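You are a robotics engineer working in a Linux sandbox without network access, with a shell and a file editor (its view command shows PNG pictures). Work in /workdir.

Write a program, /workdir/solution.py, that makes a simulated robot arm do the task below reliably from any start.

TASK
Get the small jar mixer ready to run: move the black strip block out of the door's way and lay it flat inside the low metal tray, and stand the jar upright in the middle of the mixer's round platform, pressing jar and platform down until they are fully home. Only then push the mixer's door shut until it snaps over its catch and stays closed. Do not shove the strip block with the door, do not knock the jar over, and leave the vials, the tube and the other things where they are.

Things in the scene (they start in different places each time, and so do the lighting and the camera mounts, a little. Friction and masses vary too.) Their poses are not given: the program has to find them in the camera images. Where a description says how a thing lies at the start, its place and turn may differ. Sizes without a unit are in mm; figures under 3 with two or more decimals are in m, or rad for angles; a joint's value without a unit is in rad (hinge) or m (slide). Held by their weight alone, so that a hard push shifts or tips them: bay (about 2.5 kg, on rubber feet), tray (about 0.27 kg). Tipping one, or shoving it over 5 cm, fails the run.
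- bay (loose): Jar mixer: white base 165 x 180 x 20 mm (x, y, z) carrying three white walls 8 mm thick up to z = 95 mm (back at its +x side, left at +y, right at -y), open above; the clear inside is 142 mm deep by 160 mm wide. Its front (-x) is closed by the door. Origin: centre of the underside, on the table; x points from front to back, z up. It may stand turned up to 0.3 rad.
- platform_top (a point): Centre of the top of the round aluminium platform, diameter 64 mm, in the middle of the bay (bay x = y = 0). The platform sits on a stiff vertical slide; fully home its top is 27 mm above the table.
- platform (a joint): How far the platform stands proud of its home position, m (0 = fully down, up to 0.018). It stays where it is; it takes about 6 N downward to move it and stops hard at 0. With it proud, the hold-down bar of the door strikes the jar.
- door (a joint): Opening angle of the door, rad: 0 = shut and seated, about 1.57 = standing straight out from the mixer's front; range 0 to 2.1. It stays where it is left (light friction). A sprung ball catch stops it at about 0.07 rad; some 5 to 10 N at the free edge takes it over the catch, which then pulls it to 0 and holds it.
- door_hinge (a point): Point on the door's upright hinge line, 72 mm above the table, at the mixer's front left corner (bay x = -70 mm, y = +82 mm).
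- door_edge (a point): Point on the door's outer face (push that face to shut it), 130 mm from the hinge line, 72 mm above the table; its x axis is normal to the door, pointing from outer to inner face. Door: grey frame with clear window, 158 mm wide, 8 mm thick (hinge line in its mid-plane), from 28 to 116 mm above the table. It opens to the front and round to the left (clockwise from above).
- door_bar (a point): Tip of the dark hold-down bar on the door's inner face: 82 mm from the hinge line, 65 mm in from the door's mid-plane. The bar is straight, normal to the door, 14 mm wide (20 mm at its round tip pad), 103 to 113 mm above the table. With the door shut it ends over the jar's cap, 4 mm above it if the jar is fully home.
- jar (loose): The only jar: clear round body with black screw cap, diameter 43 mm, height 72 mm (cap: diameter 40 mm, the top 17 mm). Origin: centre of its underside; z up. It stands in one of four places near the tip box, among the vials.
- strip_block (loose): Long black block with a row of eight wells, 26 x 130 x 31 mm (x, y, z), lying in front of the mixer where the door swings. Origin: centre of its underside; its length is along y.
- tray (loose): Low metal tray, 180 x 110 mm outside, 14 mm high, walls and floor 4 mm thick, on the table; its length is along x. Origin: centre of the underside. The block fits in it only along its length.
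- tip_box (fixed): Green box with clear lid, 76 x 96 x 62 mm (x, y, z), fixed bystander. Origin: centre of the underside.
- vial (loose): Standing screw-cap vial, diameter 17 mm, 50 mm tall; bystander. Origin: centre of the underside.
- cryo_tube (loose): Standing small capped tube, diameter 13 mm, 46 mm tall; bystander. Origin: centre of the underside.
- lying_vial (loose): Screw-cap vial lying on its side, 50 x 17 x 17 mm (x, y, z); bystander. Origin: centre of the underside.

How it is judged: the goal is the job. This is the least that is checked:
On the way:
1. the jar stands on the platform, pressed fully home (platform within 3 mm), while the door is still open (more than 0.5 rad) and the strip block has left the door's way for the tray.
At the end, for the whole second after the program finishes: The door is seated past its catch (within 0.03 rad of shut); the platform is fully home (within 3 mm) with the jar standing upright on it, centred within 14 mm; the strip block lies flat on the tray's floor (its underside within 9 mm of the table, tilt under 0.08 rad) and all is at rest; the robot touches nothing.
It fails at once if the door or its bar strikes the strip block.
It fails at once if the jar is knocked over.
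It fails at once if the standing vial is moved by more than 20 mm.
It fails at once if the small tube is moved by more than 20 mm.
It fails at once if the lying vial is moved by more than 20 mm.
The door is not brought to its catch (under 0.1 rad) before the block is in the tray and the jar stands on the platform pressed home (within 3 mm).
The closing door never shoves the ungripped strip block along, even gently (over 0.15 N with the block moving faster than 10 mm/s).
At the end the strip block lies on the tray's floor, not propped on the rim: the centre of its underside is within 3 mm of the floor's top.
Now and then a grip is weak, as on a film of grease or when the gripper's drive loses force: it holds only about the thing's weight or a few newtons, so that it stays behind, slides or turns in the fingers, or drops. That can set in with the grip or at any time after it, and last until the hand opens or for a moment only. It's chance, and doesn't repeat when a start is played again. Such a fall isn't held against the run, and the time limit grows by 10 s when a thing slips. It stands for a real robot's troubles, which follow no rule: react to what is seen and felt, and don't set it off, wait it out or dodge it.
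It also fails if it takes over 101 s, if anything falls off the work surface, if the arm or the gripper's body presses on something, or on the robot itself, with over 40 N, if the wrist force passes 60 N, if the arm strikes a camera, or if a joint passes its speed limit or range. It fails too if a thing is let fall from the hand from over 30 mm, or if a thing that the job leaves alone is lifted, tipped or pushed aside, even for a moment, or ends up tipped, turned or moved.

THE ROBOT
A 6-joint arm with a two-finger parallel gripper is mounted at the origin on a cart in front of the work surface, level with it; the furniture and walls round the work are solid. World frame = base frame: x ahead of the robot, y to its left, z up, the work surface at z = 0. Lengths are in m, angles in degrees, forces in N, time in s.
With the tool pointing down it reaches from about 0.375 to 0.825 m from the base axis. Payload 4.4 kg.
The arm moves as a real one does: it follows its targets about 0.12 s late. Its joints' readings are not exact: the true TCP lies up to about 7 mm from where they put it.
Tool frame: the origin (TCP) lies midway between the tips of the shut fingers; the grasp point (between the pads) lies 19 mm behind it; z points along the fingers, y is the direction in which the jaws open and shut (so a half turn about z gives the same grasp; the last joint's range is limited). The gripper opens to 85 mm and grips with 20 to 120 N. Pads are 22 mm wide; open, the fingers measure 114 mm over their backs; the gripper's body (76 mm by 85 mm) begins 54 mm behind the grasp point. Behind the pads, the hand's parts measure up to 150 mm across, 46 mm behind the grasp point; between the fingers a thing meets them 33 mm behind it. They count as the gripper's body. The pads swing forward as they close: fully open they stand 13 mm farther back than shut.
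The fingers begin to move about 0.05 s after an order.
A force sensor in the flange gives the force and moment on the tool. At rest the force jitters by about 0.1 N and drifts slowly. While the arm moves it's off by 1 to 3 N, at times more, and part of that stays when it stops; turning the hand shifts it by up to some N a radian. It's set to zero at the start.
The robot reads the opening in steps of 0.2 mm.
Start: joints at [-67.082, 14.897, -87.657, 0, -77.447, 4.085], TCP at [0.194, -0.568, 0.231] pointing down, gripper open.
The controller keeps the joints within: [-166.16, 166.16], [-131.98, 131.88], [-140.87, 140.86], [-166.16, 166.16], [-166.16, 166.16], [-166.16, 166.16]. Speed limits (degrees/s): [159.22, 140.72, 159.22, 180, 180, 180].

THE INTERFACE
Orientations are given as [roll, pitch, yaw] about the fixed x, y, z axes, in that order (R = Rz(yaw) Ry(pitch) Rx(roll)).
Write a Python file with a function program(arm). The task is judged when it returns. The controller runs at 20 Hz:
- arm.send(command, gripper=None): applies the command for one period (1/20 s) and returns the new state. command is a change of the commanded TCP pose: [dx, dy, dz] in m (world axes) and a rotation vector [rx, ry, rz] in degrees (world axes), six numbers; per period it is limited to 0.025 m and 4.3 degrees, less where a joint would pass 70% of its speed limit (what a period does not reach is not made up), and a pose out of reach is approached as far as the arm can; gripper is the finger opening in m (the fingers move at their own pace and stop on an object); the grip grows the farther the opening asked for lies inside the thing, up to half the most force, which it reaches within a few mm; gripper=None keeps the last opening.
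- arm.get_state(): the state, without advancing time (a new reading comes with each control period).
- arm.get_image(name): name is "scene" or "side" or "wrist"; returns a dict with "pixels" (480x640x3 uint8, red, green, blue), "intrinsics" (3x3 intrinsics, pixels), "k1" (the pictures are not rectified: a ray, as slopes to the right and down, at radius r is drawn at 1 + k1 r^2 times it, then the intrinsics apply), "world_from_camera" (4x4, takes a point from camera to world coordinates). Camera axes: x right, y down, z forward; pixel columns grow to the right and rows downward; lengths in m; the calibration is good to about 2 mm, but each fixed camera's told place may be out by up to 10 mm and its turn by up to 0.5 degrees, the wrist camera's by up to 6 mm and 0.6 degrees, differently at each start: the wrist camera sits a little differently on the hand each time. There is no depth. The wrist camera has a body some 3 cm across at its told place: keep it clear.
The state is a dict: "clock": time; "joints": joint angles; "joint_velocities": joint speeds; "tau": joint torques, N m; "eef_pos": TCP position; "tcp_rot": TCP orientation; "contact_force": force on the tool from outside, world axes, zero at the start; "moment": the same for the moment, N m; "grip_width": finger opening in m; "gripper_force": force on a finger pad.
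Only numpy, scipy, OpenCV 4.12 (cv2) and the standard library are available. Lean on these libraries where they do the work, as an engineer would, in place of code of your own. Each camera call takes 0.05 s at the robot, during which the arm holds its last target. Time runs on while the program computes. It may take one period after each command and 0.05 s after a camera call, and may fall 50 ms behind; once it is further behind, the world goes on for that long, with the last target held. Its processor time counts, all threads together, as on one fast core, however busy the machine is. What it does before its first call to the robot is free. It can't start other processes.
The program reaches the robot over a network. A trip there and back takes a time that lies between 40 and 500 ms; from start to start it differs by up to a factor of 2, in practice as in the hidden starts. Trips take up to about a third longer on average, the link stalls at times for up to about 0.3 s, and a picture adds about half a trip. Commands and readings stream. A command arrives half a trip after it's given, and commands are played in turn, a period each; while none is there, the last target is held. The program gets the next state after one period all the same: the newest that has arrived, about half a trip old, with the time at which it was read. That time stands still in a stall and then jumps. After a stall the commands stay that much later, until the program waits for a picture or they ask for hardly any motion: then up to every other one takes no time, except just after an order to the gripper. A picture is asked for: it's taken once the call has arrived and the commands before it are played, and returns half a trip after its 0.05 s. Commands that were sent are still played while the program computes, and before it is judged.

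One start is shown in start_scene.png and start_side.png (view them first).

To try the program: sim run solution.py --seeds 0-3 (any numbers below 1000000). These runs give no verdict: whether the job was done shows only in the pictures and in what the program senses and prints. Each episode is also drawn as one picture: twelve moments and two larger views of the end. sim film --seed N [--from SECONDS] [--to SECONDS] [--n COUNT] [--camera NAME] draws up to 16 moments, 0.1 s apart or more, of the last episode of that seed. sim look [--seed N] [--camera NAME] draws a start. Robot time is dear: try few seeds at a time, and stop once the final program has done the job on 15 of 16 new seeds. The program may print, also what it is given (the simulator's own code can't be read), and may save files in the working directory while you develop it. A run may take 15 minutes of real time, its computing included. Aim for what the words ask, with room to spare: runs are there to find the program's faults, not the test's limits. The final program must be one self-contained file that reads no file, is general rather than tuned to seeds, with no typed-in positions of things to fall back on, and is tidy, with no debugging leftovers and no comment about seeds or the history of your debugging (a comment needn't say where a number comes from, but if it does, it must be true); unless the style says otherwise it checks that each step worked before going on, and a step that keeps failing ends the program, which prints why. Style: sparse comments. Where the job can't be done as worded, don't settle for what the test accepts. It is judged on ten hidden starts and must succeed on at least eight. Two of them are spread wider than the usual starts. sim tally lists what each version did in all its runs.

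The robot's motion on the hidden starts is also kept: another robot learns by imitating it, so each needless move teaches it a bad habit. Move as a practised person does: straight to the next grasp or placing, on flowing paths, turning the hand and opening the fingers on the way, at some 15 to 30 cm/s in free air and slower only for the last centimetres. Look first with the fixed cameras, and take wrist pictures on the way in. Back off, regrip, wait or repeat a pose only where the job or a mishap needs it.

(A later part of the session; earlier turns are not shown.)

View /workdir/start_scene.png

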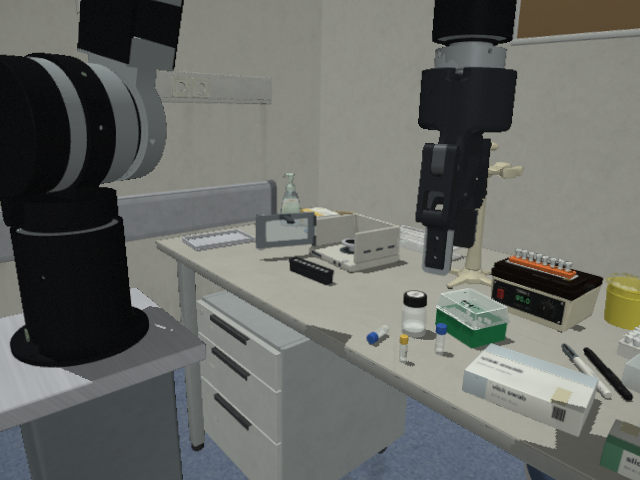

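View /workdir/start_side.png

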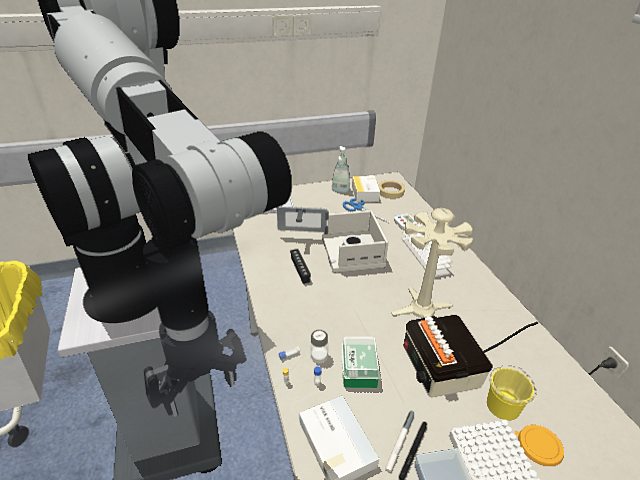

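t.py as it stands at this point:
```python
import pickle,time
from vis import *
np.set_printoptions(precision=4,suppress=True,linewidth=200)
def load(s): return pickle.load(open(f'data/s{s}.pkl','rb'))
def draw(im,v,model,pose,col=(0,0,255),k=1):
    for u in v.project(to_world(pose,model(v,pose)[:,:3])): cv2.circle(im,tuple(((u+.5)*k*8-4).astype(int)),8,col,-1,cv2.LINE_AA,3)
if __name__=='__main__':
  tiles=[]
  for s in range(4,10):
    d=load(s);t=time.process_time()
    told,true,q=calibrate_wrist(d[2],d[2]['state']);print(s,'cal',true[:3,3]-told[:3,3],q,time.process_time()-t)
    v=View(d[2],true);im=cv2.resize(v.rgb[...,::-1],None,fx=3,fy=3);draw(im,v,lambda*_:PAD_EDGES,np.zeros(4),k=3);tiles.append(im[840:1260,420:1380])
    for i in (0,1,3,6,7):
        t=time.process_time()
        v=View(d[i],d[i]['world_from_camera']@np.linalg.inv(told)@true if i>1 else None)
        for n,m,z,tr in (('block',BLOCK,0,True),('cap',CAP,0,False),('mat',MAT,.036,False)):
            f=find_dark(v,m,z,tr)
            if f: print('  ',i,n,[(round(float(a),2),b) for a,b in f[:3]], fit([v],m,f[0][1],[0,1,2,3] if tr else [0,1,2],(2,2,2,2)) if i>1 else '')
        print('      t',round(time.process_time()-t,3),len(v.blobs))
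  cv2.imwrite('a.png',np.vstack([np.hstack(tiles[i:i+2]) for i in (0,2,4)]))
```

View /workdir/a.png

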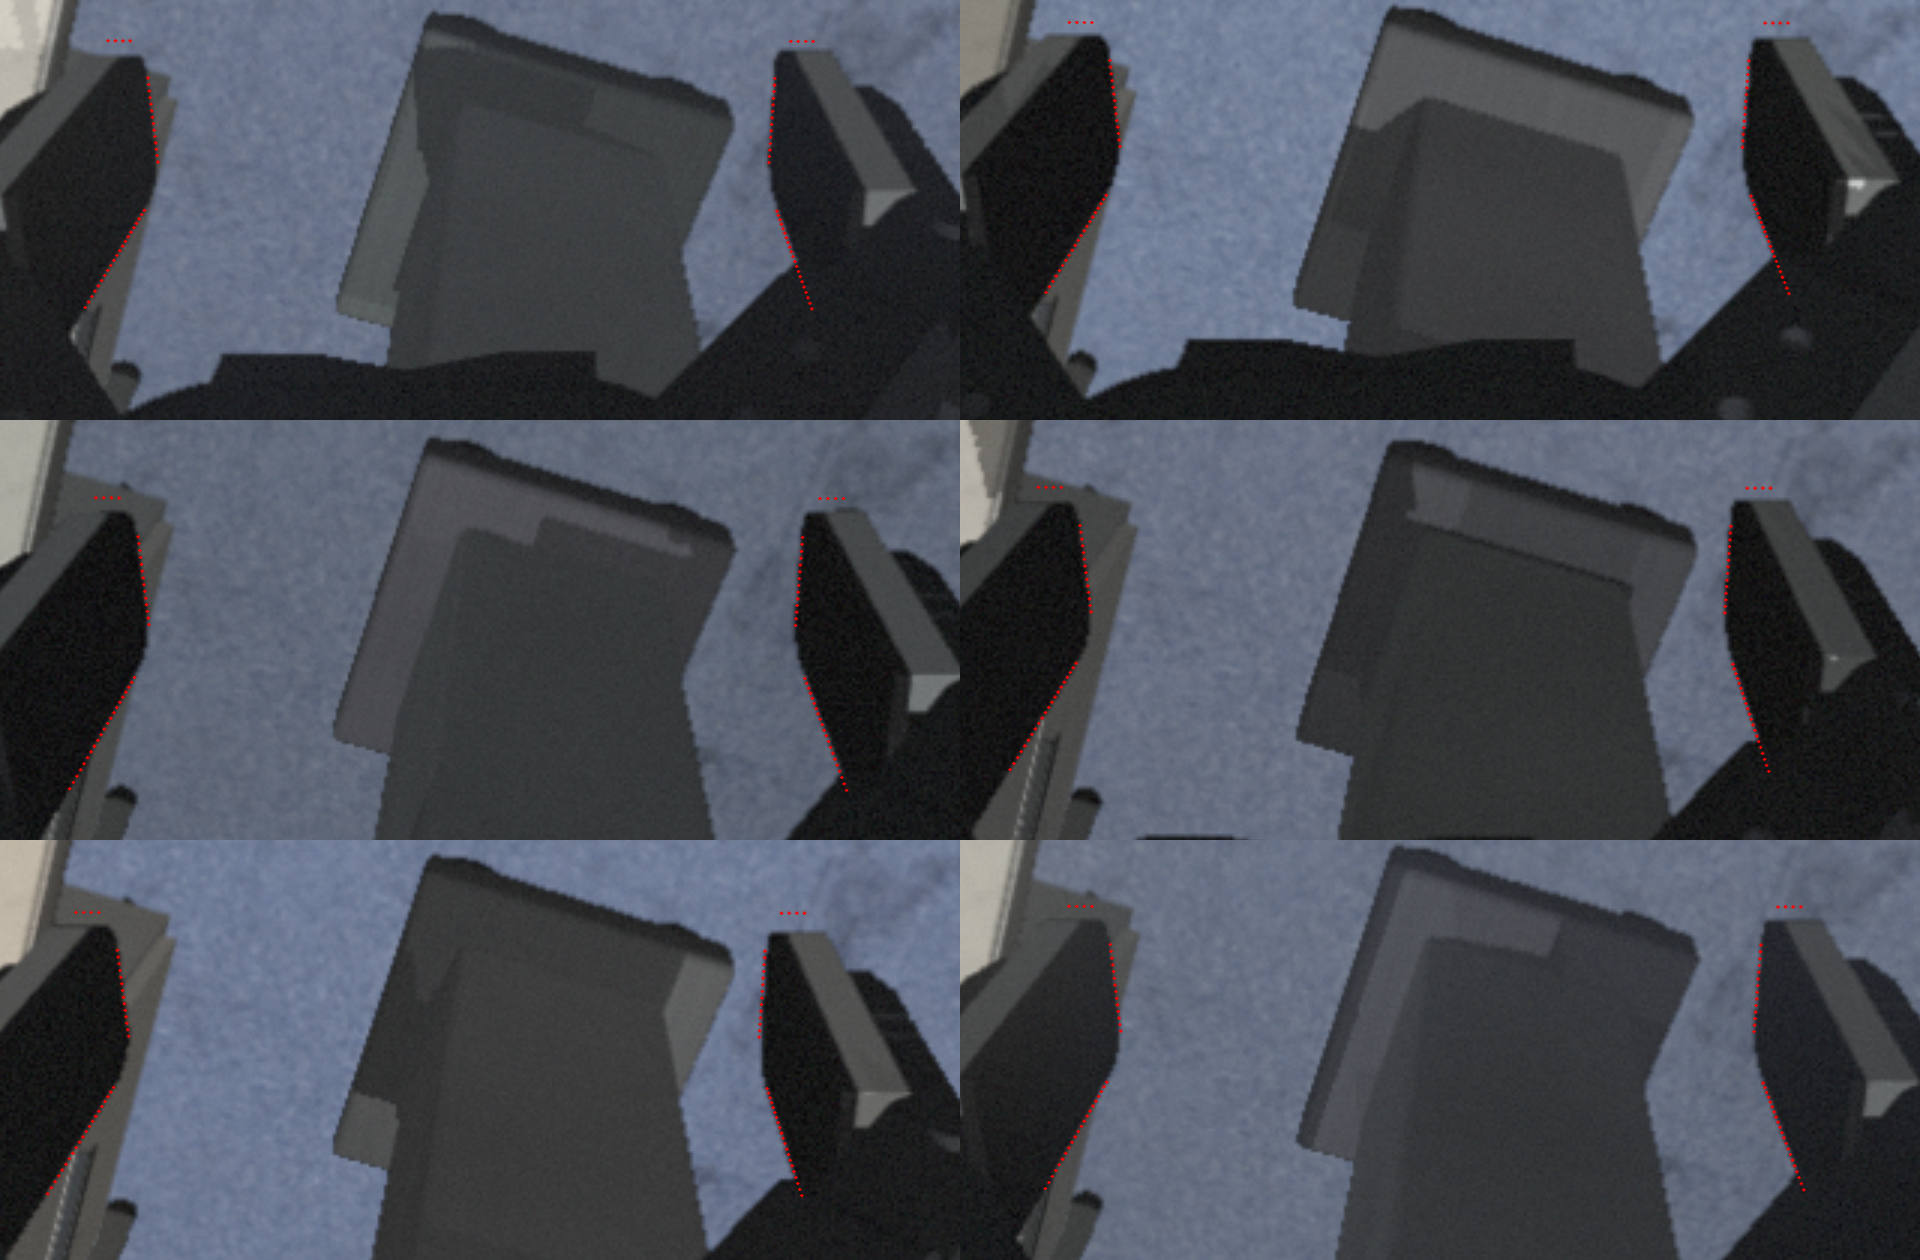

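```bash
cd /workdir; cat > t2.py <<'E'
from t import *
tiles=[]
def ortho(v,pose,z,hx,hy,res):
    xs=np.arange(hx,-hx,-res);ys=np.arange(hy,-hy,-res)
    P=np.stack(np.broadcast_arrays(xs[:,None],ys[None],z),-1)
    return v.sample(v.rgb,v.project(to_world(pose,P)))[...,::-1].copy()
for s,yaw in ((5,-.09),(8,.3),(4,-.2)):
    d=load(s);told,true,q=calibrate_wrist(d[2],d[2]['state'])
    v=View(d[7],d[7]['world_from_camera']@np.linalg.inv(told)@true)
    m=fit([v],MAT,find_dark(v,MAT,.036)[0][1],[0,1,2]);m[2]=0;m[3]=yaw
    J=edge_samples([((-.055,y,.02),(.06,y,.02),0) for y in(-.08,.08)]+[((-.055,y,.094),(.06,y,.094),0) for y in(-.08,.08,-.088,.088)])
    m=fit([v],lambda*_:J,m,[3],(8,6,4,2));print(m)
    row=[]
    for z in (.02,.095):
        o=ortho(v,m,z,.11,.11,.00035)
        for t in np.arange(-.1,.101,.02):
            p=int((.11-t)/.00035);o[p,::4]=(0,0,255);o[::4,p]=(0,0,255)
        row.append(o)
    tiles.append(np.vstack(row))
cv2.imwrite('a.png',np.hstack(tiles))
rows=[]
for s in range(3,10):
    d=load(s);row=[]
    for i in (0,1):
        v=View(d[i]);o=ortho(v,np.array([.55,.25,0,0]),.008,.27,.3,.002)
        c=cv2.GaussianBlur(o.astype(np.float32),(0,0),1)+10;c=np.log(c[...,0]/c[...,2]);c=np.clip(100+(c-np.median(c))*700,0,255).astype('u1')
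        row+=[o,cv2.cvtColor(c,cv2.COLOR_GRAY2BGR)]
    rows.append(np.vstack(row))
cv2.imwrite('b.png',np.hstack(rows))
E
python3 t2.py
```

View /workdir/a.png

View /workdir/b.png

```text
[ 0.6628 -0.0135  0.     -0.1264]
[0.6373 0.1224 0.     0.3022]
[ 0.6299  0.1403  0.     -0.2406]
```

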